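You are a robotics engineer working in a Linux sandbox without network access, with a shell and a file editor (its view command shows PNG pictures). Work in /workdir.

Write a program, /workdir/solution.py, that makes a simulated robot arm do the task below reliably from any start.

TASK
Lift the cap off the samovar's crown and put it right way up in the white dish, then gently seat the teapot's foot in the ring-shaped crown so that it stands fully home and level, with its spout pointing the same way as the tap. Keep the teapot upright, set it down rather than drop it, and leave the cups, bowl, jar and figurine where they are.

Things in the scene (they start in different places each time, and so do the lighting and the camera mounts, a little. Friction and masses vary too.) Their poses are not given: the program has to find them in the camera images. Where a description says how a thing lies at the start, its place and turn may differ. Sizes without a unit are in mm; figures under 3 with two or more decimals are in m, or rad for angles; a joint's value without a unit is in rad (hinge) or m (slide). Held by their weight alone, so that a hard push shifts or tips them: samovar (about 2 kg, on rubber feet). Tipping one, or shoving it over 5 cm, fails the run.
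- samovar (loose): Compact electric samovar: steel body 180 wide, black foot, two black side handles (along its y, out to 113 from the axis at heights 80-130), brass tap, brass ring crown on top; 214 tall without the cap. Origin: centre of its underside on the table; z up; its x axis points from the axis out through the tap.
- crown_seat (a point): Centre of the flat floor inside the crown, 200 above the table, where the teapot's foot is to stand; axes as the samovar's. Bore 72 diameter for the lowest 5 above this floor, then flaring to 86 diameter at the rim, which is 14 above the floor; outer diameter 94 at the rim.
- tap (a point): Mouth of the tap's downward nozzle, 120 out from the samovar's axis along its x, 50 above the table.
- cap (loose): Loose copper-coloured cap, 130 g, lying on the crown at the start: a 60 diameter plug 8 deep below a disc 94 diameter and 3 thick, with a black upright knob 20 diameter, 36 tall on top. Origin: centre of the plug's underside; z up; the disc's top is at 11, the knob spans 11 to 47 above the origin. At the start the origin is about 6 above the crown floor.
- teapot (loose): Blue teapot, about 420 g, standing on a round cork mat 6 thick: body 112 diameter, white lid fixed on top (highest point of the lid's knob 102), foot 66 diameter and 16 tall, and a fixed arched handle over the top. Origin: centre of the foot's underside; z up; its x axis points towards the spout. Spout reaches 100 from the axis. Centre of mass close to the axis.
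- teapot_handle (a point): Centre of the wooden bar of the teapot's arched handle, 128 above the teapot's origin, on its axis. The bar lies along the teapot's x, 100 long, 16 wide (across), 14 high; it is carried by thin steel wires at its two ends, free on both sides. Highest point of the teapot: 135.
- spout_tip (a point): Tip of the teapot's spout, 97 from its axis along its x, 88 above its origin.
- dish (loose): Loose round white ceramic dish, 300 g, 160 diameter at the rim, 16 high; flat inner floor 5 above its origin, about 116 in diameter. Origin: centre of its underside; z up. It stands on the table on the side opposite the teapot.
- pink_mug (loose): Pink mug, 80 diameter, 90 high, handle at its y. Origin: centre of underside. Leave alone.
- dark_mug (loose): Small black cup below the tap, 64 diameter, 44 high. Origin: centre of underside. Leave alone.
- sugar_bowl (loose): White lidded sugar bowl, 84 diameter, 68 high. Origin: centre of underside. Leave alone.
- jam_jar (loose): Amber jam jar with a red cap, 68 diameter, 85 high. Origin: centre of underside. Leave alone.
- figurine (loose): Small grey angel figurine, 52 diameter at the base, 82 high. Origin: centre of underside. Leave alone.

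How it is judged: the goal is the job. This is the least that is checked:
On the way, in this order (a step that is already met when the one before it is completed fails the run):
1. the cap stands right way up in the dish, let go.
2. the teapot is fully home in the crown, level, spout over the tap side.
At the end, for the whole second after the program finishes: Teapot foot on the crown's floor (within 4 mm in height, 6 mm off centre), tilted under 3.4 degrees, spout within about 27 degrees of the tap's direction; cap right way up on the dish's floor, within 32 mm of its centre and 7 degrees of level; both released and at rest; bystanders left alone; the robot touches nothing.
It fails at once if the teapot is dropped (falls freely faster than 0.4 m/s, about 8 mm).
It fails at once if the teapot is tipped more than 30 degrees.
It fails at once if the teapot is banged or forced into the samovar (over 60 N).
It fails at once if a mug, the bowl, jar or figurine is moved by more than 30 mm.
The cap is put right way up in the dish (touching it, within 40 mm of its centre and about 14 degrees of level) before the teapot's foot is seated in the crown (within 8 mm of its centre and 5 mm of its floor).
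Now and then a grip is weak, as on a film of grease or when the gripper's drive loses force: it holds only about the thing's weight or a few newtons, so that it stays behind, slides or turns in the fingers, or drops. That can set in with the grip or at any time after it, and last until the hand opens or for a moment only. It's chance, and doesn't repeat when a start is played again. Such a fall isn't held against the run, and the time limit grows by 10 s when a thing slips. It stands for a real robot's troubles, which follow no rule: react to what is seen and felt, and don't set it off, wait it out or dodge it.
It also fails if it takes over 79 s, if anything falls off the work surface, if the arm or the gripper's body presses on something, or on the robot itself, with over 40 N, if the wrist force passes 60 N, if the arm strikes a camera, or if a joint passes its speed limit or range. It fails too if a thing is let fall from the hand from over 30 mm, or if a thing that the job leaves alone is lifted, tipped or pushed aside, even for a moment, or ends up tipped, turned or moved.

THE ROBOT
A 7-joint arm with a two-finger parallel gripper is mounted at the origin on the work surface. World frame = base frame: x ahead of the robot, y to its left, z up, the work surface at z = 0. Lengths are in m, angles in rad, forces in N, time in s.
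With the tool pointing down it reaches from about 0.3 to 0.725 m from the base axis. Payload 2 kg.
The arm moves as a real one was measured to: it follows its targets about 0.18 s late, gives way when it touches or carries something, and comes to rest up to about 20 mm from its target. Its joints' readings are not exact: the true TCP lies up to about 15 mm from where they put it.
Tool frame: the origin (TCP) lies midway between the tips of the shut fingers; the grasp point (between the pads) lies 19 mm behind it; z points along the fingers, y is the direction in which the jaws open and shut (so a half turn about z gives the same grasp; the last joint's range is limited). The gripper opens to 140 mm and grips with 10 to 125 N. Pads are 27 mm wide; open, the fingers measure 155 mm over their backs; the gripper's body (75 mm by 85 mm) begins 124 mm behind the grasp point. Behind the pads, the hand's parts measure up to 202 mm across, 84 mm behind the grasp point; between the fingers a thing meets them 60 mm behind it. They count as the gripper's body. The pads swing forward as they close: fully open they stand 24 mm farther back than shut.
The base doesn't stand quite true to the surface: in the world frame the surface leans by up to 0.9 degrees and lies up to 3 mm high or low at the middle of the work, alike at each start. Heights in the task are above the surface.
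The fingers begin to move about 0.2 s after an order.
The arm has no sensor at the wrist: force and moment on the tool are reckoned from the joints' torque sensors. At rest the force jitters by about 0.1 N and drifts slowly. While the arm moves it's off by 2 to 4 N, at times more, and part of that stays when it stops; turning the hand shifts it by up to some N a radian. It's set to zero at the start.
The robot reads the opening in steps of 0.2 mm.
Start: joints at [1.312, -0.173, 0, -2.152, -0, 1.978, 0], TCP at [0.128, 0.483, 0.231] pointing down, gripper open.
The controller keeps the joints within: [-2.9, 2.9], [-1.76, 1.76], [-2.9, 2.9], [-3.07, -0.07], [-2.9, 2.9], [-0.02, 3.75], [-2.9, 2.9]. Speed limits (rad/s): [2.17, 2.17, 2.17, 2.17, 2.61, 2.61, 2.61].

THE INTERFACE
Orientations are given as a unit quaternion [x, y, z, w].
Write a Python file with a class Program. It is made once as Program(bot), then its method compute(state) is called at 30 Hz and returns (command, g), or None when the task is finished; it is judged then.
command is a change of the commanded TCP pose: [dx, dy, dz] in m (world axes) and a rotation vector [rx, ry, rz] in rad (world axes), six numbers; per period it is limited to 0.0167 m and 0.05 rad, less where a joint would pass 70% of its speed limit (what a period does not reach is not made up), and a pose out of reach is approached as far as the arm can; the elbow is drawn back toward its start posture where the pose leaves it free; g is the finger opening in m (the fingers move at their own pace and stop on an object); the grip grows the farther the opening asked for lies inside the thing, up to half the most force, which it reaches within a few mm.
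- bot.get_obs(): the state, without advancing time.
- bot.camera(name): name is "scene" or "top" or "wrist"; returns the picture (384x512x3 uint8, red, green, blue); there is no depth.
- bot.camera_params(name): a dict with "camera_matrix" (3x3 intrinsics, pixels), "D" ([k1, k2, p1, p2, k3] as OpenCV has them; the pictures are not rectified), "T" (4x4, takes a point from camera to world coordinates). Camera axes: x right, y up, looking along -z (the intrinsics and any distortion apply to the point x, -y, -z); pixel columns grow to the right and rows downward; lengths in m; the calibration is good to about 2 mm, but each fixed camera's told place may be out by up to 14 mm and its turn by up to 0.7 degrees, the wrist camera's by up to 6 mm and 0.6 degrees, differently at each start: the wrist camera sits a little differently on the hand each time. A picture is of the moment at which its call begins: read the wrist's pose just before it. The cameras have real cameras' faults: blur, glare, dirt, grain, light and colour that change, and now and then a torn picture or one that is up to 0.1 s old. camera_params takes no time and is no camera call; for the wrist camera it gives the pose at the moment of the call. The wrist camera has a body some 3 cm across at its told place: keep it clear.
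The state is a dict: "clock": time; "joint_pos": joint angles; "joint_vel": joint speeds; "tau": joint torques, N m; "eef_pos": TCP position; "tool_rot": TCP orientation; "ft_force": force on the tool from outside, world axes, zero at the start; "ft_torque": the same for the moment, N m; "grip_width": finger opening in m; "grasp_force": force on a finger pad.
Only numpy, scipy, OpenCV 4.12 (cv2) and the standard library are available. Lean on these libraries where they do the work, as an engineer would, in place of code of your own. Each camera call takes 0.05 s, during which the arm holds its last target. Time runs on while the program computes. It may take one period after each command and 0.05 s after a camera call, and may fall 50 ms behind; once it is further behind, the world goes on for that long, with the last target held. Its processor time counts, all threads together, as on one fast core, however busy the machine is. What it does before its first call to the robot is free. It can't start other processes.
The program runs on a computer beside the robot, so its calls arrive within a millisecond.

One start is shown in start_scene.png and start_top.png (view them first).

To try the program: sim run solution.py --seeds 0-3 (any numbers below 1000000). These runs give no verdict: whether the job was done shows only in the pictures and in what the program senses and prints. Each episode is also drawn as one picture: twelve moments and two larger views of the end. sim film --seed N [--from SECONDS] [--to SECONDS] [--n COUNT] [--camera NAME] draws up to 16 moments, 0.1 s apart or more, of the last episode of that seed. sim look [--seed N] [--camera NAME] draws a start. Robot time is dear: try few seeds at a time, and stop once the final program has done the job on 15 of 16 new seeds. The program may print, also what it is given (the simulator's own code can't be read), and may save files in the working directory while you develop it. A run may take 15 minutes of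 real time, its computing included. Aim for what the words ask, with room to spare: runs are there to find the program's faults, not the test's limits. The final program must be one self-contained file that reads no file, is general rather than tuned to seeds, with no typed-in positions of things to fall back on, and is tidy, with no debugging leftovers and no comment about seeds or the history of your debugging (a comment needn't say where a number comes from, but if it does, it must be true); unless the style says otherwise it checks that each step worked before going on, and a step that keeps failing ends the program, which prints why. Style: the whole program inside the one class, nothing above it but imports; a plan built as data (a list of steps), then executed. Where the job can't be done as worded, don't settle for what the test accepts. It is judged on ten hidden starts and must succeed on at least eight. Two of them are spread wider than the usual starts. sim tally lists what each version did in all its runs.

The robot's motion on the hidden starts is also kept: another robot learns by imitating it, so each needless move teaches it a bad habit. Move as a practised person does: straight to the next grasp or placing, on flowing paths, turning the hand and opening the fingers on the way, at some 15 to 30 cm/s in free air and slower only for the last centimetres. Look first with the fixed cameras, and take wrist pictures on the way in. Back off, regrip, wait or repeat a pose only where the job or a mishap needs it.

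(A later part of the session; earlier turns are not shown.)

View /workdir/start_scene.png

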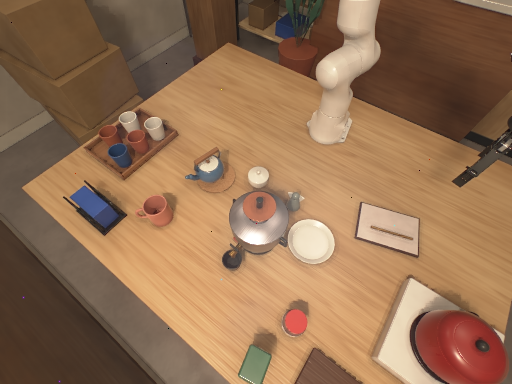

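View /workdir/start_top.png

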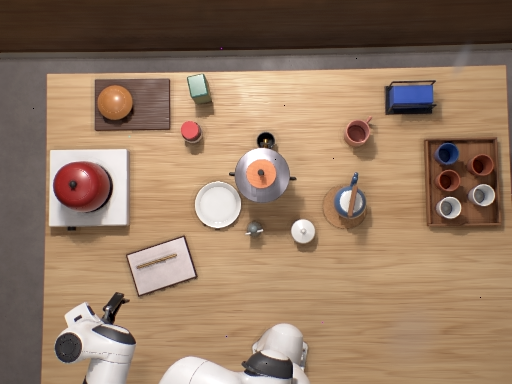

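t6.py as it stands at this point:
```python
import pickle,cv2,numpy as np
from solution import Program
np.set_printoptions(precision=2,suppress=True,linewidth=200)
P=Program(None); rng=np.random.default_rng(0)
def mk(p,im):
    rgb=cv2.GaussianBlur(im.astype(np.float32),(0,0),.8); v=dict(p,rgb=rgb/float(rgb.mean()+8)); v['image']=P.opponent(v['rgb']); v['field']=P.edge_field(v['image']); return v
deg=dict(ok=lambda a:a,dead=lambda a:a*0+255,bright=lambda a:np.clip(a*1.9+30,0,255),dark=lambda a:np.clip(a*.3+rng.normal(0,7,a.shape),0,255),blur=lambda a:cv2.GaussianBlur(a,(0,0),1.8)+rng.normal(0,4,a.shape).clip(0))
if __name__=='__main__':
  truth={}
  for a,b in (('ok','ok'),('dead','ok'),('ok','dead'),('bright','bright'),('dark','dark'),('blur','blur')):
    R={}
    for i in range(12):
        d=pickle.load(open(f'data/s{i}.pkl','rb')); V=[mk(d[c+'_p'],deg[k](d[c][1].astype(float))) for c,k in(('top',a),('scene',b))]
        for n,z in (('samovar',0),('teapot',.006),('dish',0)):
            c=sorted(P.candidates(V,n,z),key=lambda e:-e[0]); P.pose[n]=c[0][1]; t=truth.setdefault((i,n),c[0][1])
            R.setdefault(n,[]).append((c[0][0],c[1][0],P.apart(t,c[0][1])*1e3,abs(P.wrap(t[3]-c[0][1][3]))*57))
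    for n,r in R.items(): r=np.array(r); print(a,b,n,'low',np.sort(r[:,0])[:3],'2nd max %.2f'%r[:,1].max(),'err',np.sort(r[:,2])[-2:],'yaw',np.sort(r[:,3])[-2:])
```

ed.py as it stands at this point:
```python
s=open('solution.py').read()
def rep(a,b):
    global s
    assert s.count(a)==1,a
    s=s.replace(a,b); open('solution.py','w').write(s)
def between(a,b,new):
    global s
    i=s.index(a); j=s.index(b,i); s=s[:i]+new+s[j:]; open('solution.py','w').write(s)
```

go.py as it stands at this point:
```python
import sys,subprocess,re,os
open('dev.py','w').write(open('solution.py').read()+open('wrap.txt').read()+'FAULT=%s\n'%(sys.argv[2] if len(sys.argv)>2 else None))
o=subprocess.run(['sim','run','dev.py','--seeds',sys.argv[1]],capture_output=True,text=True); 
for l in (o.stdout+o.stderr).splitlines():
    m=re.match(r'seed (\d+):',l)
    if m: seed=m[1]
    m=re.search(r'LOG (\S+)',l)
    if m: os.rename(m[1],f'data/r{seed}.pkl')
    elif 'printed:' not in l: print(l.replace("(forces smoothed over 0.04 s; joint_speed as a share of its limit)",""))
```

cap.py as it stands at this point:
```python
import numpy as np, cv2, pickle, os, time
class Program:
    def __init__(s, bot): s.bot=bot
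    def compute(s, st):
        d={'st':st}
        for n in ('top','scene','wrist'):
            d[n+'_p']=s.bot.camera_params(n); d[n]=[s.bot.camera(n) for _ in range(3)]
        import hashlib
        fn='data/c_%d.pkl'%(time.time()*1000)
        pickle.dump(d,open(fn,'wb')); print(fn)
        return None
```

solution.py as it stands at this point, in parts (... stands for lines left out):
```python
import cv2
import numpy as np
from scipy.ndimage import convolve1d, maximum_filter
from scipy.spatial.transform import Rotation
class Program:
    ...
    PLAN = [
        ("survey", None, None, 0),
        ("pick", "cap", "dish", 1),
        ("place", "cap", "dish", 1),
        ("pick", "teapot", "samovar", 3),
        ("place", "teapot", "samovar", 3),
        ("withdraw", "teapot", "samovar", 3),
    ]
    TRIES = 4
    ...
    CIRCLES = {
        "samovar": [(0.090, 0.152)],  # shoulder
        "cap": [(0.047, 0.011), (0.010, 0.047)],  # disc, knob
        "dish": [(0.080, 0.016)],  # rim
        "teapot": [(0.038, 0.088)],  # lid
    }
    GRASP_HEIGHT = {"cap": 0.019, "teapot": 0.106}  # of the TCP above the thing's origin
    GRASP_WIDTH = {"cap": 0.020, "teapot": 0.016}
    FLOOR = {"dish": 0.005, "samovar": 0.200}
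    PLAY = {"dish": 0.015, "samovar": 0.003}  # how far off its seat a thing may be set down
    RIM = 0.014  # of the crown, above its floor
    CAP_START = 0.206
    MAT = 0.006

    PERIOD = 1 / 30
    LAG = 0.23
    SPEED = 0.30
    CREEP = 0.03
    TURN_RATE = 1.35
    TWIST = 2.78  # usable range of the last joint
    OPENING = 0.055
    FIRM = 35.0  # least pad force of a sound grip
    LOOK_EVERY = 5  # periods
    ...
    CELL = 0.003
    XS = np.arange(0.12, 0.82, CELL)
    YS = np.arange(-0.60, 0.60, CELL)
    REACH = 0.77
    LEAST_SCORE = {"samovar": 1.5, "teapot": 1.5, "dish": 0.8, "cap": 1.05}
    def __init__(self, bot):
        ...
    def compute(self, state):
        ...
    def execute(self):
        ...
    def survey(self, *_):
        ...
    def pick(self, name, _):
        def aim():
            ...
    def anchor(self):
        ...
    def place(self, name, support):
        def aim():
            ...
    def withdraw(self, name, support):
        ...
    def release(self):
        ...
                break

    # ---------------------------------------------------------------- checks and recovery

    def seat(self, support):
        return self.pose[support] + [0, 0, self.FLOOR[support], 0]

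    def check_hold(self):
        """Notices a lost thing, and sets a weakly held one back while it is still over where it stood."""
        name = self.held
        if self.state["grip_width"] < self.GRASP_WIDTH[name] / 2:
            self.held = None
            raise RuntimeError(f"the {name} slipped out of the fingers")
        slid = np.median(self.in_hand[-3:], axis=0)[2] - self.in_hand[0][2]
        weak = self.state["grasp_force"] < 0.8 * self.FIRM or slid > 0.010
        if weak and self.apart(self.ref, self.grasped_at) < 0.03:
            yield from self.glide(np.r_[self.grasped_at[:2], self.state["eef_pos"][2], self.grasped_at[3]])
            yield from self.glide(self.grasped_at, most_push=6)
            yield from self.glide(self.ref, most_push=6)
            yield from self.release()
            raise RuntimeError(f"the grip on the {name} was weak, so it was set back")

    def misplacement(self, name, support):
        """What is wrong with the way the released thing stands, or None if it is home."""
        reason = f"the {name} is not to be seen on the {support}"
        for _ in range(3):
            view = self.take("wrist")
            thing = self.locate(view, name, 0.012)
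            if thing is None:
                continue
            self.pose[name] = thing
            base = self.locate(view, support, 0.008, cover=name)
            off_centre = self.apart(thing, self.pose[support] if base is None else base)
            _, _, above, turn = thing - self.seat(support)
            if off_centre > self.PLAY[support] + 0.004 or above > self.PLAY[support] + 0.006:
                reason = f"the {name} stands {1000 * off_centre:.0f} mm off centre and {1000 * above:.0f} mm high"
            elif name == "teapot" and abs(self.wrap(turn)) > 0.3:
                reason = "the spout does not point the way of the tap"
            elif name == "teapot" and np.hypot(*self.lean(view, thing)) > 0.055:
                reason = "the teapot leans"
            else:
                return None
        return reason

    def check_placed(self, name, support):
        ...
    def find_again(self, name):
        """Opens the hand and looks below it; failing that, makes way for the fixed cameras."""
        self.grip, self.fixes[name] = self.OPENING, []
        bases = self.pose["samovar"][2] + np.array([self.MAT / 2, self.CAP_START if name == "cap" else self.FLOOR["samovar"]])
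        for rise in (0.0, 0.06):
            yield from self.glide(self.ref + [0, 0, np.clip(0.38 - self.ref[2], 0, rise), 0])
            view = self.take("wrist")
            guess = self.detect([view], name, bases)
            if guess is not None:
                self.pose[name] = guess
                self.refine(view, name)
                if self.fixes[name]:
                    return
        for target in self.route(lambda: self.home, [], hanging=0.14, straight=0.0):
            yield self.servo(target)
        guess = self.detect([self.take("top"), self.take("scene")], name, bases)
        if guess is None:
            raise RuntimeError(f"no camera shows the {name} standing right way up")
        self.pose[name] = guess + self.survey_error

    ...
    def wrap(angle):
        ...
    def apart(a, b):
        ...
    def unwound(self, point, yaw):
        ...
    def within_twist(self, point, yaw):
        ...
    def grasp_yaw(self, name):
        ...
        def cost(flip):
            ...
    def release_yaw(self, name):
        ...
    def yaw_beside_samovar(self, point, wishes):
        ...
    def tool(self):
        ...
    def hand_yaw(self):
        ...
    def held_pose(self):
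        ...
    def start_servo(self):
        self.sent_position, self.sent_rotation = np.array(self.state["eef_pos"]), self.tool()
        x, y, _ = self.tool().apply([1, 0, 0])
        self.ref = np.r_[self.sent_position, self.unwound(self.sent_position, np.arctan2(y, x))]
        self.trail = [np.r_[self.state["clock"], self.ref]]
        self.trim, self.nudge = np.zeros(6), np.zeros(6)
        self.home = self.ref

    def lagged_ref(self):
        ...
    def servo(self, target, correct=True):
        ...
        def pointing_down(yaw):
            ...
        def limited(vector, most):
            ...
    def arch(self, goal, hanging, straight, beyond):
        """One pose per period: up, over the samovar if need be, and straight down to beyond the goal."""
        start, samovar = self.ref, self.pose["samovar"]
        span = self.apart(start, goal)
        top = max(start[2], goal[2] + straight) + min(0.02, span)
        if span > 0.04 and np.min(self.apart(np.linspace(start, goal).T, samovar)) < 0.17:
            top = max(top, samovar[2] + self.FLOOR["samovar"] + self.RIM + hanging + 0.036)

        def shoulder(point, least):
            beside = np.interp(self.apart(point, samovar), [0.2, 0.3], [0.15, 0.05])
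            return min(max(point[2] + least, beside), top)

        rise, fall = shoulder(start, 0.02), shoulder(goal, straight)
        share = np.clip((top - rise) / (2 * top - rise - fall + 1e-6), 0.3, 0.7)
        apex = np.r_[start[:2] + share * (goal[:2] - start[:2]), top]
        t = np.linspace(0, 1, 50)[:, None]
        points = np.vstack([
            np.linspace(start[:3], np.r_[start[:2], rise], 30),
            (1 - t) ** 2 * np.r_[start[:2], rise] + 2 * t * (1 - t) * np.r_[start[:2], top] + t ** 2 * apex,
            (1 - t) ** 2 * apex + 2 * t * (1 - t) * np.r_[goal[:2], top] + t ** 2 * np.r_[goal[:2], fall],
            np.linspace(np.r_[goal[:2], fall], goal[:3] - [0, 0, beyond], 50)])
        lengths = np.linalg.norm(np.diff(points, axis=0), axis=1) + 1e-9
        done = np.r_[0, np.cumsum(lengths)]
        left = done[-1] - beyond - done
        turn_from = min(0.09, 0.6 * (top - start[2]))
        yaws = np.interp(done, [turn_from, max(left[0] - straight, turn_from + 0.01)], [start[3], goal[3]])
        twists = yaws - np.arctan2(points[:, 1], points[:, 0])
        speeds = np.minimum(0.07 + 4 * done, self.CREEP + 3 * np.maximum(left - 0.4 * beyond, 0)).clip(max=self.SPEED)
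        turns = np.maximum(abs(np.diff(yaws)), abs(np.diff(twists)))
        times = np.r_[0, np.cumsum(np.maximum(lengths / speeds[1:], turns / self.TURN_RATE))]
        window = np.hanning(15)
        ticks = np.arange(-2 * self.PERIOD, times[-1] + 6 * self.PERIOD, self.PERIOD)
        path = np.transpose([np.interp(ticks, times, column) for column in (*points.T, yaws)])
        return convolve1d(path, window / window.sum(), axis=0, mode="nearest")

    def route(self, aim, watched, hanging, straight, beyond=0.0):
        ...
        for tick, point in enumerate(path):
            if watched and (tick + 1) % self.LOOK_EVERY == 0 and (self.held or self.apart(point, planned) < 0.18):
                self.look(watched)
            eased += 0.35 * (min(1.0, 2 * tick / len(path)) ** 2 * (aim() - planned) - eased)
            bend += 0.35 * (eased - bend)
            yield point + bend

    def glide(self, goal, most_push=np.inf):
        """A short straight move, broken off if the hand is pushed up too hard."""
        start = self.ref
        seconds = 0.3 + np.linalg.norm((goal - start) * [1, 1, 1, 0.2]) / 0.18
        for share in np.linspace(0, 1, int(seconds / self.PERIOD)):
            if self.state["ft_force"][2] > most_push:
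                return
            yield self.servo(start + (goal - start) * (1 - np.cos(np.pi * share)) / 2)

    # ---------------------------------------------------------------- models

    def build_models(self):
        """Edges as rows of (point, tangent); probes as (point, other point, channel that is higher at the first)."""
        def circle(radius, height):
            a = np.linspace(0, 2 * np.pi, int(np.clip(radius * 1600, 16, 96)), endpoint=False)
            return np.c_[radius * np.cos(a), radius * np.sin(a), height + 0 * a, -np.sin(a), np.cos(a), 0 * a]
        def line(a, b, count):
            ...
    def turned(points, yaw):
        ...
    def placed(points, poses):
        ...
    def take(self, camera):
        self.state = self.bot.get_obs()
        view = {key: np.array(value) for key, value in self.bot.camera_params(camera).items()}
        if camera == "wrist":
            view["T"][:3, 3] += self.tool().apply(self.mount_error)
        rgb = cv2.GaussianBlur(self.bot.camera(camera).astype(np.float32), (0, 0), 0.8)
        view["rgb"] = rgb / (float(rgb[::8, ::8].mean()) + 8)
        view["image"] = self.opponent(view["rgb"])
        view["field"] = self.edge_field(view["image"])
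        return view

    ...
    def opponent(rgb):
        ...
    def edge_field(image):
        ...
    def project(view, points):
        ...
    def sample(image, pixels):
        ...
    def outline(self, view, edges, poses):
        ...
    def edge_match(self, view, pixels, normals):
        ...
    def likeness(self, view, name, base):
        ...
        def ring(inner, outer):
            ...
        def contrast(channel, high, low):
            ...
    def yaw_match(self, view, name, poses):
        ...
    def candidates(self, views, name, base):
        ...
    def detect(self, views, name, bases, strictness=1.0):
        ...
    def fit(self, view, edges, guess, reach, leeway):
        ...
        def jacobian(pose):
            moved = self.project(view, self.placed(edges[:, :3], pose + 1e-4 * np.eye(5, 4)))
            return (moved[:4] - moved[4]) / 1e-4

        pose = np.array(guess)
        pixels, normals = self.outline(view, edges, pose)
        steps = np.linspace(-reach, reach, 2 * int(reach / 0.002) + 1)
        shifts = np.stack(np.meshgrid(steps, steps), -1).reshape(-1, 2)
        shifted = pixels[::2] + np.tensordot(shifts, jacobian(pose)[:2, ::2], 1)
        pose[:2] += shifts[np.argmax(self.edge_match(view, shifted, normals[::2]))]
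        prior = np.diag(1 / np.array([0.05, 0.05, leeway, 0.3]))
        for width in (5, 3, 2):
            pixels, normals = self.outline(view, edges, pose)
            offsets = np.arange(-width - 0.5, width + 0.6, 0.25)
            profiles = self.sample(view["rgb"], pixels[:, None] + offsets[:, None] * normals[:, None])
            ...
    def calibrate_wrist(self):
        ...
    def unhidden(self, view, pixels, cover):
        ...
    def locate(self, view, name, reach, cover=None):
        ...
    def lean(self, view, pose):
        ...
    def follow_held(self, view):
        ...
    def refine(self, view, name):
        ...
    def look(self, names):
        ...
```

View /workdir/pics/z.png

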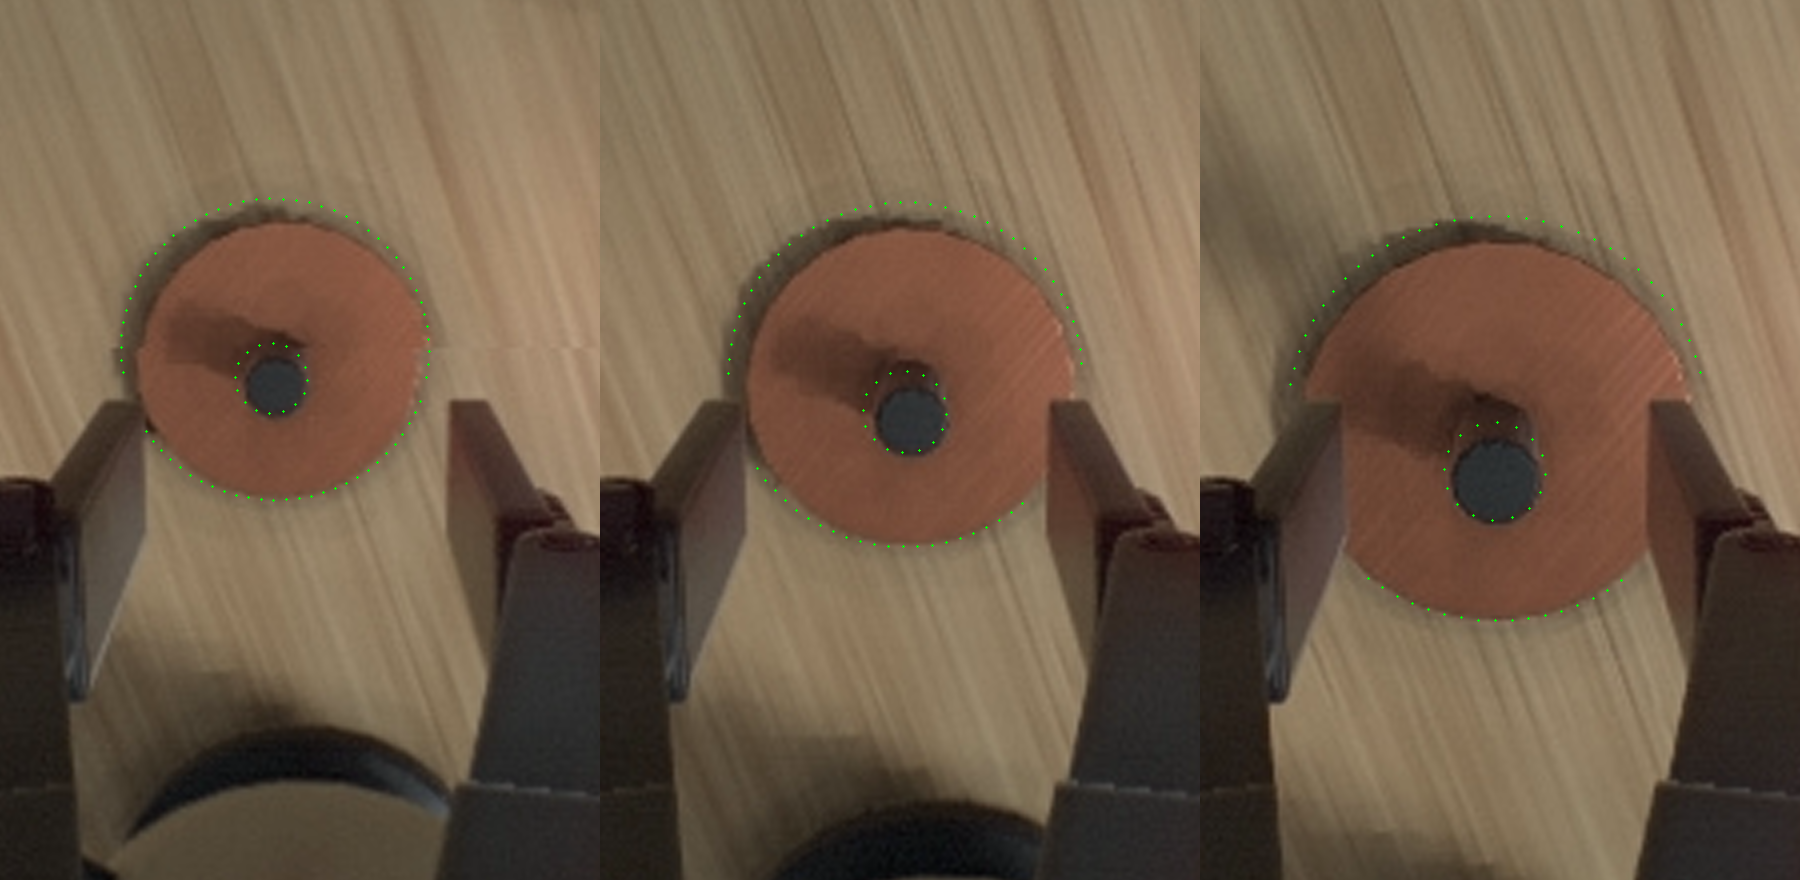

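```bash
cd /workdir; cat > t8.py <<'E'
from t6 import *
np.set_printoptions(precision=1)
def tint(v,k):
    w=dict(v); m=v['rgb'][::8,::8].mean((0,1)); w['rgb']=cv2.transform(v['rgb'],(k*np.eye(3)-(k-1)/3)/m); return w
for i in (1001,0,3,4,5,6,7,8,9,11):
    log,pics=pickle.load(open(f'data/r{i}.pkl','rb')); Z={}
    for p in pics[3:]:
        v=mk(p,cv2.imdecode(p['im'],1)); P.state=p['st']; h=p['st']['eef_pos']
        for n,ed,g,r,m in p['fits']:
            if n not in P.CIRCLES or P.apart(r,h)>.05: continue
            key=n+('H' if p['held']==n else '')
            if i==1001 and n=='cap' and 6.8<p['st']['clock']<9.5: r=r*[1,1,0,1]; key='fallen'
            elif key in('cap','teapot') and (r[2]>.1)!=(n=='cap'): continue
            Z.setdefault(key,[]).append([(P.fit(tint(v,k),ed,r,.008,.01)[0][2]-(h[2] if p['held']==n else 0))*1e3 for k in(1,3,6)])
    print(i,' '.join('%s %s±%s'%(k,np.median(z,0),np.std(z,0)) for k,z in Z.items() if k!='samovar'))
E
OMP_NUM_THREADS=1 python3 t8.py
```

```text
1001 cap [207.1 207.5 207.7]±[0.2 0.2 0.2] capH [-35.7 -36.4 -36.5]±[7.  7.4 7.6] fallen [ 1.2 -1.2 -0.2]±[6.8 1.2 2.7] dish [-1.7 -1.8 -1.9]±[0.2 0.2 0.2] teapot [7.5 7.8 8.8]±[2.7 2.6 3.3] teapotH [-103.6 -104.  -105. ]±[0.5 0.5 0.7]
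0 cap [207.7 207.6 207.6]±[0.7 0.8 0.8] capH [-18.8 -19.8 -20.4]±[1.7 1.2 1. ] dish [4.7 4.8 4.8]±[1.3 1.3 1.3] teapot [ 6.2  6.7 12.2]±[0.7 1.1 1.6] teapotH [-107.  -106.9 -106.1]±[1.6 1.9 2.1]
3 cap [204.5 206.3 207. ]±[1.1 1.  0.9] capH [-19.6 -19.1 -18.1]±[0.7 0.8 0.9] dish [1.8 1.8 1.7]±[1.6 1.6 1.6] teapot [4.4 4.6 6.8]±[0.6 0.6 2.5] teapotH [-106.  -106.1 -105.2]±[1.2 1.1 1.8]
4 cap [206.1 206.1 206.4]±[1.  1.2 1.3] capH [-20.5 -20.2 -20.2]±[0.6 0.4 0.2] dish [-2.2 -2.3 -2.3]±[2.7 2.7 2.7] teapot [ 5.7  5.7 11.8]±[1.9 1.7 3.1] teapotH [-106.  -104.6 -104.3]±[1.3 0.7 1.7]
5 cap [206.3 206.3 206.4]±[0.8 0.9 1. ] capH [-19.2 -19.4 -19.7]±[0.6 0.5 0.4] dish [-1.4 -1.4 -1.5]±[0.3 0.3 0.3] teapot [5.7 6.1 7.9]±[3.1 0.8 2.2] teapotH [-103.  -102.9 -101.7]±[3.4 3.5 4.1]
6 cap [206.8 206.6 206.6]±[1.3 1.3 1.3] capH [-21.  -21.2 -21.1]±[1.1 0.8 0.7] dish [-1.9 -2.  -2. ]±[0.5 0.5 0.5] teapot [7.3 7.4 8.5]±[1.4 1.5 1.4] teapotH [-103.6 -102.9 -101.2]±[2.3 2.2 2. ]
7 cap [205.8 206.3 206.3]±[2.  2.  1.9] capH [-19.1 -19.1 -19.2]±[0.8 0.3 0.3] dish [-1.6 -1.6 -1.6]±[0.6 0.6 0.6] teapot [ 8.5  9.4 11.7]±[3.  3.  2.3] teapotH [-107.3 -106.4 -105.6]±[1.4 1.4 2.2]
8 cap [207.8 207.8 208.1]±[0.8 0.8 0.9] capH [-18.6 -18.8 -18.9]±[0.5 0.5 0.5] dish [-2.1 -2.1 -2.1]±[0.7 0.7 0.7] teapot [7.2 7.5 7.7]±[0.4 0.3 0.2] teapotH [-107.1 -106.7 -106.1]±[0.7 0.7 0.8]
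9 cap [207.5 207.7 207.7]±[1.8 1.8 1.8] capH [-23.2 -23.6 -23.7]±[2.1 2.4 2.5] dish [2.7 2.6 2.6]±[0.4 0.4 0.4] teapot [2.6 2.8 3.4]±[3.6 3.6 3.6] teapotH [-101.6 -101.5 -101.6]±[1.7 1.6 0.9]
11 cap [210.2 210.4 210.8]±[1.7 1.8 1.8] capH [-24.1 -24.3 -24.3]±[1.5 1.4 1.2] dish [2.4 2.4 2.4]±[0.8 0.8 0.8] teapot [3.2 3.3 4.2]±[0.6 0.7 1.7] teapotH [-105.8 -105.3 -102.4]±[2.2 2.4 3.2]
```

```bash
cd /workdir; python3 - <<'E'
from ed import *
between('    def check_hold(','    def misplacement(','''    def check_hold(self):
        """Notices a lost thing, and sets a weakly held one back while it is still over where it stood."""
        def empty():
            return self.state["grip_width"] < self.GRASP_WIDTH[name] / 2

        def landed():
            return empty() or self.state["ft_force"][2] > 7

        name = self.held
        slid = np.median(self.in_hand[-3:], axis=0)[2] - self.in_hand[0][2]
        weak = self.state["grasp_force"] < 0.8 * self.FIRM or slid > 0.010
        if weak and self.apart(self.ref, self.grasped_at) < 0.03:
            self.ref[2] = self.state["eef_pos"][2]
            yield from self.glide(np.r_[self.grasped_at[:2], self.ref[2], self.grasped_at[3]], until=empty)
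            yield from self.glide(self.grasped_at, speed=0.1, until=landed)
            yield from self.glide(self.ref, until=landed)
            if not empty():
                yield from self.release()
                raise RuntimeError(f"the grip on the {name} was weak, so it was set back")
        if empty():
            self.held = None
            self.ref[2] = max(self.ref[2], self.state["eef_pos"][2] + 0.005)
            raise RuntimeError(f"the {name} slipped out of the fingers")

''')
between('    def glide(','    # ---------------------------------------------------------------- models','''    def glide(self, goal, speed=0.18, until=lambda: False):
        """A short straight move; with no way to go, a moment for the lagging arm to arrive."""
        start = self.ref
        seconds = 0.3 + np.linalg.norm((goal - start) * [1, 1, 1, 0.2]) / speed
        for share in np.linspace(0, 1, int(seconds / self.PERIOD)):
            if until():
                return
            yield self.servo(start + (goal - start) * (1 - np.cos(np.pi * share)) / 2)

''')
rep('self.home = self.ref\n','self.home = self.ref.copy()\n')
rep('''        top = max(start[2], goal[2] + straight) + min(0.02, span)
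''','''        top = max(start[2], goal[2] + straight + min(0.02, span))
        if span > 0.04:
            top = max(top, self.CLUTTER + hanging)
''')
rep('''    MAT = 0.006
''','''    MAT = 0.006
    CLUTTER = 0.16  # a height that clears everything about the samovar
''')
rep('''        view["rgb"] = rgb / (float(rgb[::8, ::8].mean()) + 8)
        view["image"] = self.opponent(view["rgb"])
''','''        mean = rgb[::8, ::8].mean(axis=(0, 1)) + 8
        # Colour differences are tripled so that a thing's rim outweighs the edge of its shadow.
        view["vivid"] = cv2.transform(rgb, (3 * np.eye(3) - 2 / 3) / mean)
        view["image"] = self.opponent(rgb / mean.mean())
''')
rep('self.sample(view["rgb"]','self.sample(view["vivid"]')
rep('''        reason = f"the {name} is not to be seen on the {support}"
''','''        reason = f"the {name} is not to be seen on the {support}"
        if self.apart(self.pose[name], self.pose[support]) > 0.04:
            return reason
''')
rep('''        for target in self.route(lambda: self.home, [], hanging=0.14, straight=0.0):
            yield self.servo(target)
''','''        for target in self.route(lambda: self.home, [], hanging=0.10, straight=0.0):
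            yield self.servo(target)
''')
w=open('wrap.txt').read()
w=w.replace("    def compute(s, st):\n","""    def compute(s, st):
        if FAULT and s.held == 'teapot' and st['eef_pos'][2] - s.grasped_at[2] > .03 and len(s.done) == len(FAULT) and st['clock'] > max(s.done.values()) + 2 and not hasattr(s, 'faked'):
            s.faked = 1; st = dict(st, grasp_force=15.); print('INJECT weak reading')
""")
open('wrap.txt','w').write(w)
E
python3 go.py 11 "[('cap',.25,.1),('teapot',0,.001)]"; python3 go.py 8 "[('cap',.12,0)]"; python3 go.py 20-25
```

```text
seed 11: ran (28.49 s, 0.33 s of it while the program computed)
  peaks : {'wrist_N': 17.16, 'joint_speed': 0.46}
    7.1 INJECT drop cap
    7.7 s, place: the cap slipped out of the fingers
    13.9 INJECT drop teapot
    14.4 s, place: the teapot slipped out of the fingers
    INJECT weak reading
    18.6 release teapot [ -80.8 -342.8 -198.4] in hand [  0.4  -0.  106.7] [  0.9  -0.7 106.7] minF 0
    18.9 s, place: the grip on the teapot was weak, so it was set back
    26.0 release teapot [ 0.3 -0.9 -0.8] in hand [  0.4  -0.  107.5] [  1.2  -0.6 107.5] minF 0
    26.3 lean [ 1.  -0.4] off [-0.7  0.8 -1.6 -0.3] [array([ -0.7,   0.8, 200.3])]
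    27.1 lean [ 1.3 -0.7] off [ 0.2 -0.1 -3.7 -0.5] [array([ -0.7,   0.9, 198.2])]
    Done: the cap is in the dish and the teapot is seated in the crown.
seed 11 drawn, picture: /workdir/pics/film_28_11.png
1 run
seed 8: ran (30.04 s, 0.47 s of it while the program computed)
  peaks : {'wrist_N': 11.25, 'joint_speed': 0.28}
    5.9 INJECT drop cap
    6.5 s, place: the cap slipped out of the fingers
    13.1 release cap [-0.9 -0.7  3. ] in hand [-0.8  0.  20.4] [ 0.   0.2 20.4] minF 0
    INJECT weak reading
    20.0 release teapot [-113.2  221.9 -194.5] in hand [  0.    0.  106.1] [5.000e-01 1.000e-01 1.061e+02] minF 15
    20.3 s, place: the grip on the teapot was weak, so it was set back
    26.9 release teapot [0.4 0.6 0. ] in hand [  0.4  -0.  107.4] [  1.8   0.  107.4] minF 15
    27.2 lean [1.1 0.7] off [-1.2  1.5 -0.3 -0.6] [array([ -0.8,   1.4, 199.2])]
    28.0 lean [4.2 1.4] off [-0.5  0.5 -2.2 -0.7] [array([ -0.5,   1.4, 197.7])]
    28.1 lean [4.  1.4] off [-0.4  0.4 -2.7 -0.7] [array([ -0.5,   1.4, 197.1])]
    28.1 lean [3.5 1.2] off [-0.4  0.3 -2.7 -0.7] [array([ -0.5,   1.4, 197.2])]
    28.1 s, withdraw: the teapot leans
    28.6 lean [1.3 0.7] off [-0.5  0.4 -2.5 -0.8] [array([ -0.6,   1.4, 197.2])]
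    Done: the cap is in the dish and the teapot is seated in the crown.
seed 8 drawn, picture: /workdir/pics/film_29_8.png
1 run
seed 20: ran (20.96 s, 0.26 s of it while the program computed)
  peaks : {'wrist_N': 6.94, 'joint_speed': 0.3}
    8.6 release cap [ 1.4 -0.3  1.5] in hand [-0.7 -0.  19.9] [-0.6  0.  19.9] minF 54
    18.4 release teapot [-0.1  0.5 -1.8] in hand [ -0.4   0.  107. ] [  0.7   0.7 107. ] minF 61
    18.7 lean [0.8 0.7] off [-1.3  1.6 -0.7 -0.2] [array([ -1.5,   1.4, 200.4])]
    19.5 lean [3.9 0.7] off [-0.6  0.1 -2.7 -0.3] [array([ -1.5,   1.4, 198.9])]
    19.6 lean [1.1 0.9] off [-0.4 -0.1 -3.5 -0.3] [array([ -1.3,   1.3, 198.1])]
    Done: the cap is in the dish and the teapot is seated in the crown.
seed 21: ran (21.36 s, 0.26 s of it while the program computed)
  peaks : {'wrist_N': 5.56, 'joint_speed': 0.47}
    8.3 release cap [-0.  -0.9  0.4] in hand [-1.7  0.  20.6] [-1.3  0.5 20.6] minF 53
    18.9 release teapot [ 1.6 -0.4 -2.3] in hand [ -1.9  -0.  106.2] [ -1.2  -0.4 106.2] minF 61
    19.2 lean [ 1.7 -0.9] off [-1.8  1.5 -1.4 -0.7] [array([ -1.9,   1.4, 200.2])]
    19.9 lean [ 0.9 -1.1] off [-1.   0.5 -2.9 -1.1] [array([ -1.8,   1.4, 198.8])]
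    Done: the cap is in the dish and the teapot is seated in the crown.
seed 22: ran (20.13 s, 0.2 s of it while the program computed)
  peaks : {'wrist_N': 6.64, 'joint_speed': 0.27}
    8.9 release cap [ 0.6 -0.1  0.6] in hand [-1.3 -0.  18.5] [-0.7  0.2 18.5] minF 39
    17.7 release teapot [-0.1 -0.6 -0.8] in hand [  0.5   0.  106.1] [  2.1   0.8 106.1] minF 61
    18.0 lean [ 1.3 -0.3] off [-1.8  0.  -0.7  0.7] [array([-1.900e+00, -2.000e-01,  2.007e+02])]
    18.8 lean [ 1.5 -0.4] off [-1.6 -1.2 -2.2  0.6] [array([ -1.8,  -0.2, 199.4])]
    Done: the cap is in the dish and the teapot is seated in the crown.
seed 23: ran (29.57 s, 0.47 s of it while the program computed)
  peaks : {'wrist_N': 5.55, 'joint_speed': 0.44}
    8.6 release cap [1.2 1.  1.1] in hand [-0.9 -0.  19.6] [-1.  -3.6 19.6] minF 46
    14.8 release teapot [ -32.7  189.5 -193.8] in hand [  2.1  -0.  106.5] [  2.5  -2.  106.5] minF 24
    15.1 s, place: the grip on the teapot was weak, so it was set back
    18.9 release teapot [ -34.6  187.8 -193.8] in hand [ 1.000e-01 -0.000e+00  1.073e+02] [  0.6  -2.2 107.3] minF 23
    19.2 s, place: the grip on the teapot was weak, so it was set back
    27.0 release teapot [ 0.   0.3 -0.1] in hand [-1.000e-01 -0.000e+00  1.073e+02] [  1.1  -3.3 107.3] minF 23
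    27.3 lean [-0.2 -0. ] off [-3.7 -1.7  0.4  0.4] [array([ -3.5,  -1.7, 201.5])]
    28.1 lean [0.1 0.1] off [-2.8 -2.8  0.1  0.3] [array([ -3.6,  -1.5, 201.6])]
    Done: the cap is in the dish and the teapot is seated in the crown.
seed 24: ran (24.54 s, 0.29 s of it while the program computed)
  peaks : {'wrist_N': 5.62, 'joint_speed': 0.43}
    8.2 release cap [-0.  -0.1  0.5] in hand [-0.4 -0.  19.8] [-0.   0.2 19.8] minF 53
    14.1 release teapot [ -29.7  220.6 -193.6] in hand [  0.6  -0.  107.3] [  0.9   1.4 107.3] minF 13
    14.4 s, place: the grip on the teapot was weak, so it was set back
    22.0 release teapot [-0.1  1.4 -0.2] in hand [  0.9   0.  106.9] [  1.1  -0.3 106.9] minF 13
    22.3 lean [ 0.8 -0.4] off [-2.1  0.4  0.   0.5] [array([-2.100e+00,  2.000e-01,  2.014e+02])]
    23.1 lean [ 1.  -0.6] off [-1.8 -1.1 -0.6  0.2] [array([-2.100e+00,  2.000e-01,  2.007e+02])]
    Done: the cap is in the dish and the teapot is seated in the crown.
seed 25: ran (21.24 s, 0.23 s of it while the program computed)
  peaks : {'wrist_N': 5.36, 'joint_speed': 0.46}
    9.0 release cap [-0.1  0.7  1. ] in hand [-1.8 -0.  19.2] [-1.6  0.2 19.2] minF 54
    18.7 release teapot [ 3.  -0.7  3. ] in hand [ -0.2   0.  103.2] [9.000e-01 1.000e-01 1.032e+02] minF 61
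    19.0 lean [0.1 1. ] off [-0.2  2.8  0.9  0.1] [array([-1.000e-01,  2.400e+00,  2.018e+02])]
    19.8 lean [1.2 1.2] off [-0.3  0.9 -0.6  0.1] [array([  0. ,   2.1, 200.7])]
    Done: the cap is in the dish and the teapot is seated in the crown.
seed 20 drawn, picture: /workdir/pics/film_35_20.png
seed 21 drawn, picture: /workdir/pics/film_35_21.png
seed 22 drawn, picture: /workdir/pics/film_35_22.png
seed 23 drawn, picture: /workdir/pics/film_35_23.png
seed 24 drawn, picture: /workdir/pics/film_35_24.png
seed 25 drawn, picture: /workdir/pics/film_35_25.png
6 run
```

```bash
cd /workdir; python3 an.py 23 l 13.6 14.6 1 | cut -c1-20,100-170; echo; python3 an.py 24 l 12.8 14.0 2 | cut -c1-20,100-170; python3 an.py 23 f 0 1; cat > t9.py <<'E'
import pickle,cv2,numpy as np
out=[]
for i,t in ((23,.3),(23,8),(23,26.5),(8,28.0),(20,19.5),(23,28.1)):
    log,pics=pickle.load(open(f'data/r{i}.pkl','rb')); p=min(pics[2:],key=lambda p:abs(p['st']['clock']-t)); im=cv2.imdecode(p['im'],1)
    out.append(cv2.resize(im[84:384,110:410] if t<1 else im[140:320,170:350],(600,600),interpolation=cv2.INTER_CUBIC))
cv2.imwrite('pics/z.png',np.vstack([np.hstack(out[:3]),np.hstack(out[3:])])[...,::-1])
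E
python3 t9.py
```

View /workdir/pics/z.png

```text
13.61 place         .4    6.4    0.7] g 0 13.5 59N q7 -2.10
13.64 place         .7    5.3    2.2] g 0 13.3 61N q7 -2.10
13.68 place         .0    5.2    2.6] g 0 13.3 61N q7 -2.10
13.71 place         .1    5.4    1.8] g 0 13.3 61N q7 -2.10
13.79 place         .5    4.9   -0.6] g 0 13.3 61N q7 -2.10
13.82 place         .0    5.1   -2.5] g 0 14.0 47N q7 -2.10
13.86 place         .2    4.9   -1.1] g 0 14.7 28N q7 -2.10
13.89 place/check_ho.6    4.2   -1.3] g 0 14.9 25N q7 -2.10
13.93 place/check_ho.8    3.9   -2.8] g 0 15.1 24N q7 -2.10
13.96 place/check_ho.8    3.9   -3.3] g 0 15.1 24N q7 -2.10
13.99 place/check_ho.2    3.2   -1.4] g 0 15.1 24N q7 -2.10
14.03 place/check_ho.1    2.7    1.3] g 0 15.1 24N q7 -2.10
14.06 place/check_ho.0    3.6    0.9] g 0 15.1 24N q7 -2.10
14.09 place/check_ho.2    3.8    1.1] g 0 15.1 24N q7 -2.10
14.12 place/check_ho.2    3.9    0.4] g 0 15.1 24N q7 -2.10
14.16 place/check_ho.1    4.2   -0.1] g 0 15.1 24N q7 -2.10
14.19 place/check_ho.9    4.2   -0.5] g 0 15.1 24N q7 -2.10
14.22 place/check_ho.0    4.2    0.1] g 0 15.1 24N q7 -2.10
14.26 place/check_ho.0    4.2    0.3] g 0 15.1 24N q7 -2.11
14.29 place/check_ho.2    4.2    0.7] g 0 15.1 24N q7 -2.11
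14.32 place/check_ho.2    4.2    0.6] g 0 15.1 24N q7 -2.11
14.36 place/check_ho.2    4.2    0.9] g 0 15.1 24N q7 -2.11
14.39 place/check_ho.2    4.3    0.9] g 0 15.1 24N q7 -2.11
14.43 place/check_ho.2    4.2    1.0] g 0 15.1 24N q7 -2.11
14.46 place/check_ho.1    4.4    1.1] g 0 15.1 24N q7 -2.11
14.49 place/check_ho.2    4.4    1.1] g 0 15.1 24N q7 -2.11
14.53 place/check_ho.1    4.4    1.1] g 0 15.1 24N q7 -2.11
14.56 place/check_ho.1    4.5    1.1] g 0 15.1 24N q7 -2.11
14.59 place/check_ho.0    4.3    1.1] g 0 15.1 24N q7 -2.11

12.82 pick          .0   -3.0    0.5] g 3 31.7 0N q7 -1.89
12.88 pick          .2   -2.8    0.5] g 0 23.5 0N q7 -1.89
12.95 pick          .6   -4.1    5.9] g 0 15.7 9N q7 -1.89
13.02 place         .0   -2.8    0.9] g 0 13.8 61N q7 -1.89
13.08 place         .8   -2.7    3.8] g 0 13.8 62N q7 -1.89
13.20 place         .5   -2.4   -0.8] g 0 14.5 45N q7 -1.89
13.27 place/check_ho.2   -2.8    0.1] g 0 15.6 14N q7 -1.89
13.33 place/check_ho.2   -2.5    0.5] g 0 15.6 13N q7 -1.89
13.40 place/check_ho.7   -3.0    1.7] g 0 15.6 13N q7 -1.89
13.47 place/check_ho.4   -2.5    1.7] g 0 15.6 13N q7 -1.89
13.53 place/check_ho.4   -2.2    1.4] g 0 15.6 13N q7 -1.89
13.60 place/check_ho.7   -2.0    1.4] g 0 15.6 13N q7 -1.89
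13.67 place/check_ho.6   -2.6    1.3] g 0 15.6 13N q7 -1.89
13.73 place/check_ho.3   -2.3    1.2] g 0 15.6 13N q7 -1.89
13.80 place/check_ho.3   -2.4    1.7] g 0 15.6 13N q7 -1.89
13.87 place/check_ho.5   -2.6    1.9] g 0 15.6 13N q7 -1.89
13.93 place/check_ho.9   -2.6    2.1] g 0 15.6 13N q7 -1.89
14.00 place/check_ho.6   -2.1    2.2] g 0 15.6 13N q7 -1.89
 0.33 pads     [   2.8    2.3    2.7   -2.5] m 0.74 n  84 tool [-495.4    2.1  228.4]
```

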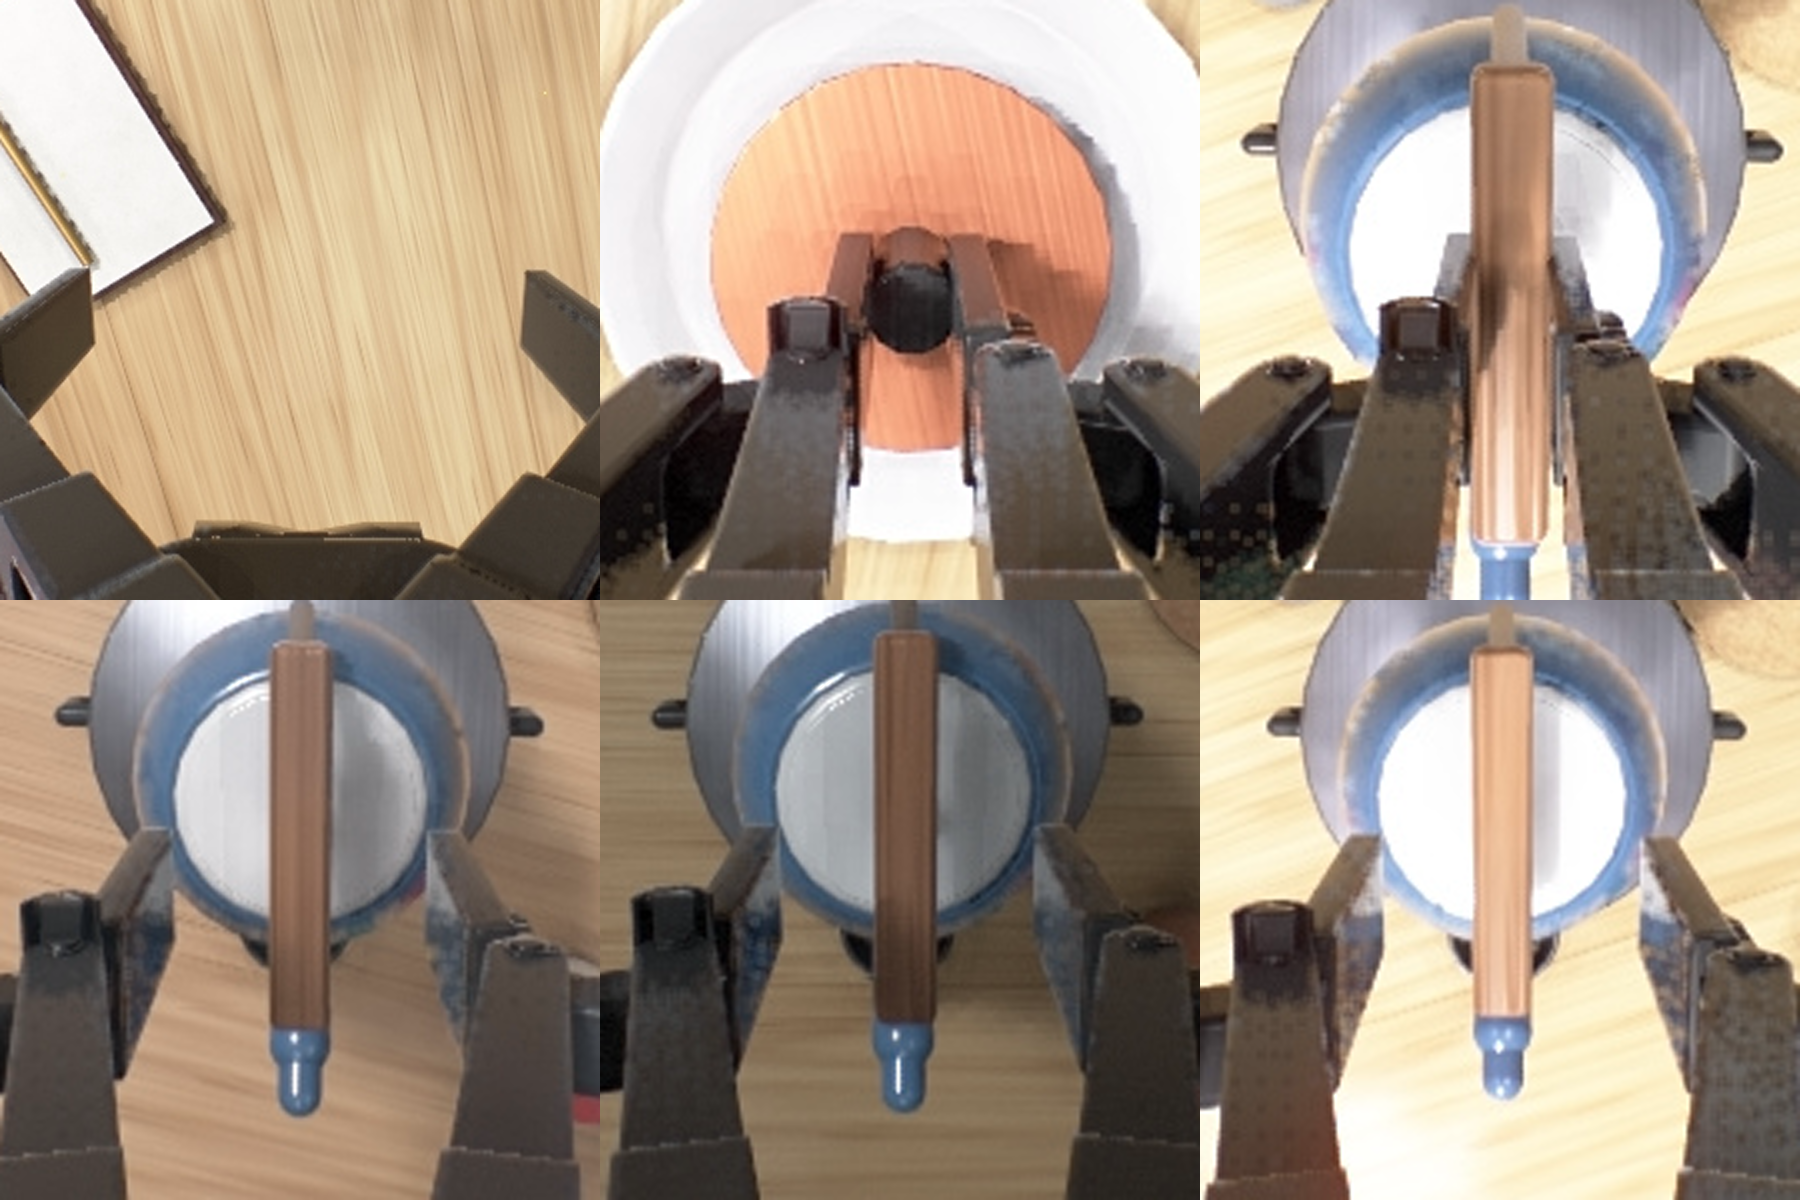

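```bash
cd /workdir; cat > t10.py <<'E'
import pickle,cv2,numpy as np,glob
from solution import Program
np.set_printoptions(precision=1,suppress=True,linewidth=200)
class Bot:
    def get_obs(s): return s.p['st']
    def camera(s,n): return cv2.imdecode(s.p['im'],1)
    def camera_params(s,n): return {k:s.p[k] for k in('T','D','camera_matrix')}
b=Bot();P=Program(b);A=[]
for i in (0,1,3,4,5,6,7,8,9,10,11,20,21,22,23,24,25):
    log,pics=pickle.load(open(f'data/r{i}.pkl','rb'))
    b.p=pics[2]; v=P.take('wrist'); v["T"][:3]=P.tool().inv().as_matrix()@np.c_[v["T"][:3,:3],v["T"][:3,3]-P.state["eef_pos"]]
    print(i,*['%s %.2f'%(r[0]*[1e3,1e3,1e3,57],r[1]) for r in [P.fit(v,P.edges['pads'],np.array([0,0,z,0.]),.01,.005) for z in(-.005,0,.005)]])
    for p in pics:
        f=[x for x in p['fits'] if x[0]=='teapot' and x[3][2]>.15 and not p['held']]
        if not f: continue
        b.p=p; v=P.take('wrist'); pose=f[0][3]; lid=P.edges['teapot']; lid=lid[(lid[:,2]<.1)&P.unhidden(v,P.outline(v,lid,pose)[0],None)]
        lo=P.fit(v,lid,pose,.006,1e-5)[0]; bar=P.edges['bar']; im=v['image']*np.float32([0,1,1]); c=dict(v,vivid=im,field=P.edge_field(im))
        A.append(np.concatenate([np.degrees((P.fit(w,e,pose,.006,1e-5)[0]-lo)[:2]/.041) for w in(v,c) for e in(bar[bar[:,0]>-.049],bar)]))
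A=np.array(A); print(len(A)); print(A.mean(0),A.std(0),A.min(0),A.max(0),sep='\n')
E
OMP_NUM_THREADS=1 python3 t10.py
```

```text
0 [ 3.8 -1.5 -3.4 -0.5] 0.94 [ 3.8 -1.5 -3.4 -0.5] 0.94 [ 3.6 -3.5  2.1  0.8] 0.71
1 [ 2.8  4.  -2.5 -0.3] 0.93 [ 2.8  4.  -2.5 -0.3] 0.93 [ 2.8  3.9 -2.2 -0.2] 0.92
3 [ 0.2 -0.2 -4.7 -0. ] 0.94 [ 0.2 -0.2 -4.7 -0. ] 0.94 [ 2.2  3.3  5.1 -0.3] 0.56
4 [-0.5 -0.2  2.4 -0.2] 0.93 [-0.5 -0.2  2.4 -0.3] 0.93 [-0.4 -0.2  2.5 -0.3] 0.93
5 [-4.  -1.9  0.5  0.3] 0.93 [-4.  -1.9  0.5  0.3] 0.93 [-4.  -1.9  0.6  0.3] 0.93
6 [ 1.  -1.8 -6.3 -0.1] 0.91 [ 1.  -1.8 -6.3 -0.1] 0.91 [ 1.  -1.8 -6.2 -0.1] 0.91
7 [ 0.8  1.  -3.5 -0.2] 0.93 [ 0.8  1.  -3.5 -0.2] 0.93 [ 0.8  1.  -3.5 -0.2] 0.93
8 [ 2.   1.4 -3.   0.5] 0.89 [ 2.   1.4 -3.   0.4] 0.89 [ 2.   1.4 -3.   0.4] 0.89
9 [ 0.1 -2.9 -3.2  0.1] 0.92 [ 0.1 -2.9 -3.1  0.1] 0.92 [ 0.1 -2.9 -3.1  0.1] 0.92
10 [ 3.5  3.9  1.2 -0.3] 0.94 [ 3.5  3.9  1.2 -0.3] 0.94 [ 3.5  3.9  1.3 -0.3] 0.94
11 [ 5.3 -2.7  0.1  0.4] 0.92 [ 5.3 -2.7  0.2  0.4] 0.92 [ 5.3 -2.7  0.2  0.3] 0.92
20 [ 0.8 -0.1 -4.7 -0.3] 0.92 [ 0.8 -0.1 -4.6 -0.3] 0.92 [ 5.4  4.9  9.2 -0.8] 0.56
21 [-1.5 -1.  -3.5  0.2] 0.93 [-1.5 -1.1 -3.5  0.2] 0.93 [-1.6  1.9  5.  -1.5] 0.70
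22 [ 2.  -1.3  0.2 -0.1] 0.93 [ 2.  -1.3  0.2 -0.1] 0.93 [ 2.  -1.3  0.2 -0.1] 0.93
23 [ 2.5 -1.2 -6.9  0.1] 0.93 [ 2.9  2.4  2.8 -2.5] 0.74 [7.1 1.9 1.8 0.8] 0.60
24 [-4.4  4.6 -0.2 -0.4] 0.95 [-4.4  4.6 -0.2 -0.4] 0.95 [-4.4  4.6 -0.2 -0.4] 0.95
25 [ 2.9  3.9 -2.5 -0.5] 0.93 [ 2.9  3.9 -2.4 -0.5] 0.93 [ 2.9  3.7 -1.8 -0.3] 0.90
64
[ 1.2  0.3 -0.7  0.6  1.4  0.1 -0.8  0.5]
[0.9 0.5 0.7 0.4 0.9 0.6 0.9 0.4]
[-0.9 -1.  -1.7 -0.6 -0.9 -1.6 -1.9 -0.9]
[4.2 1.4 2.6 1.4 3.6 1.2 3.5 1.4]
```

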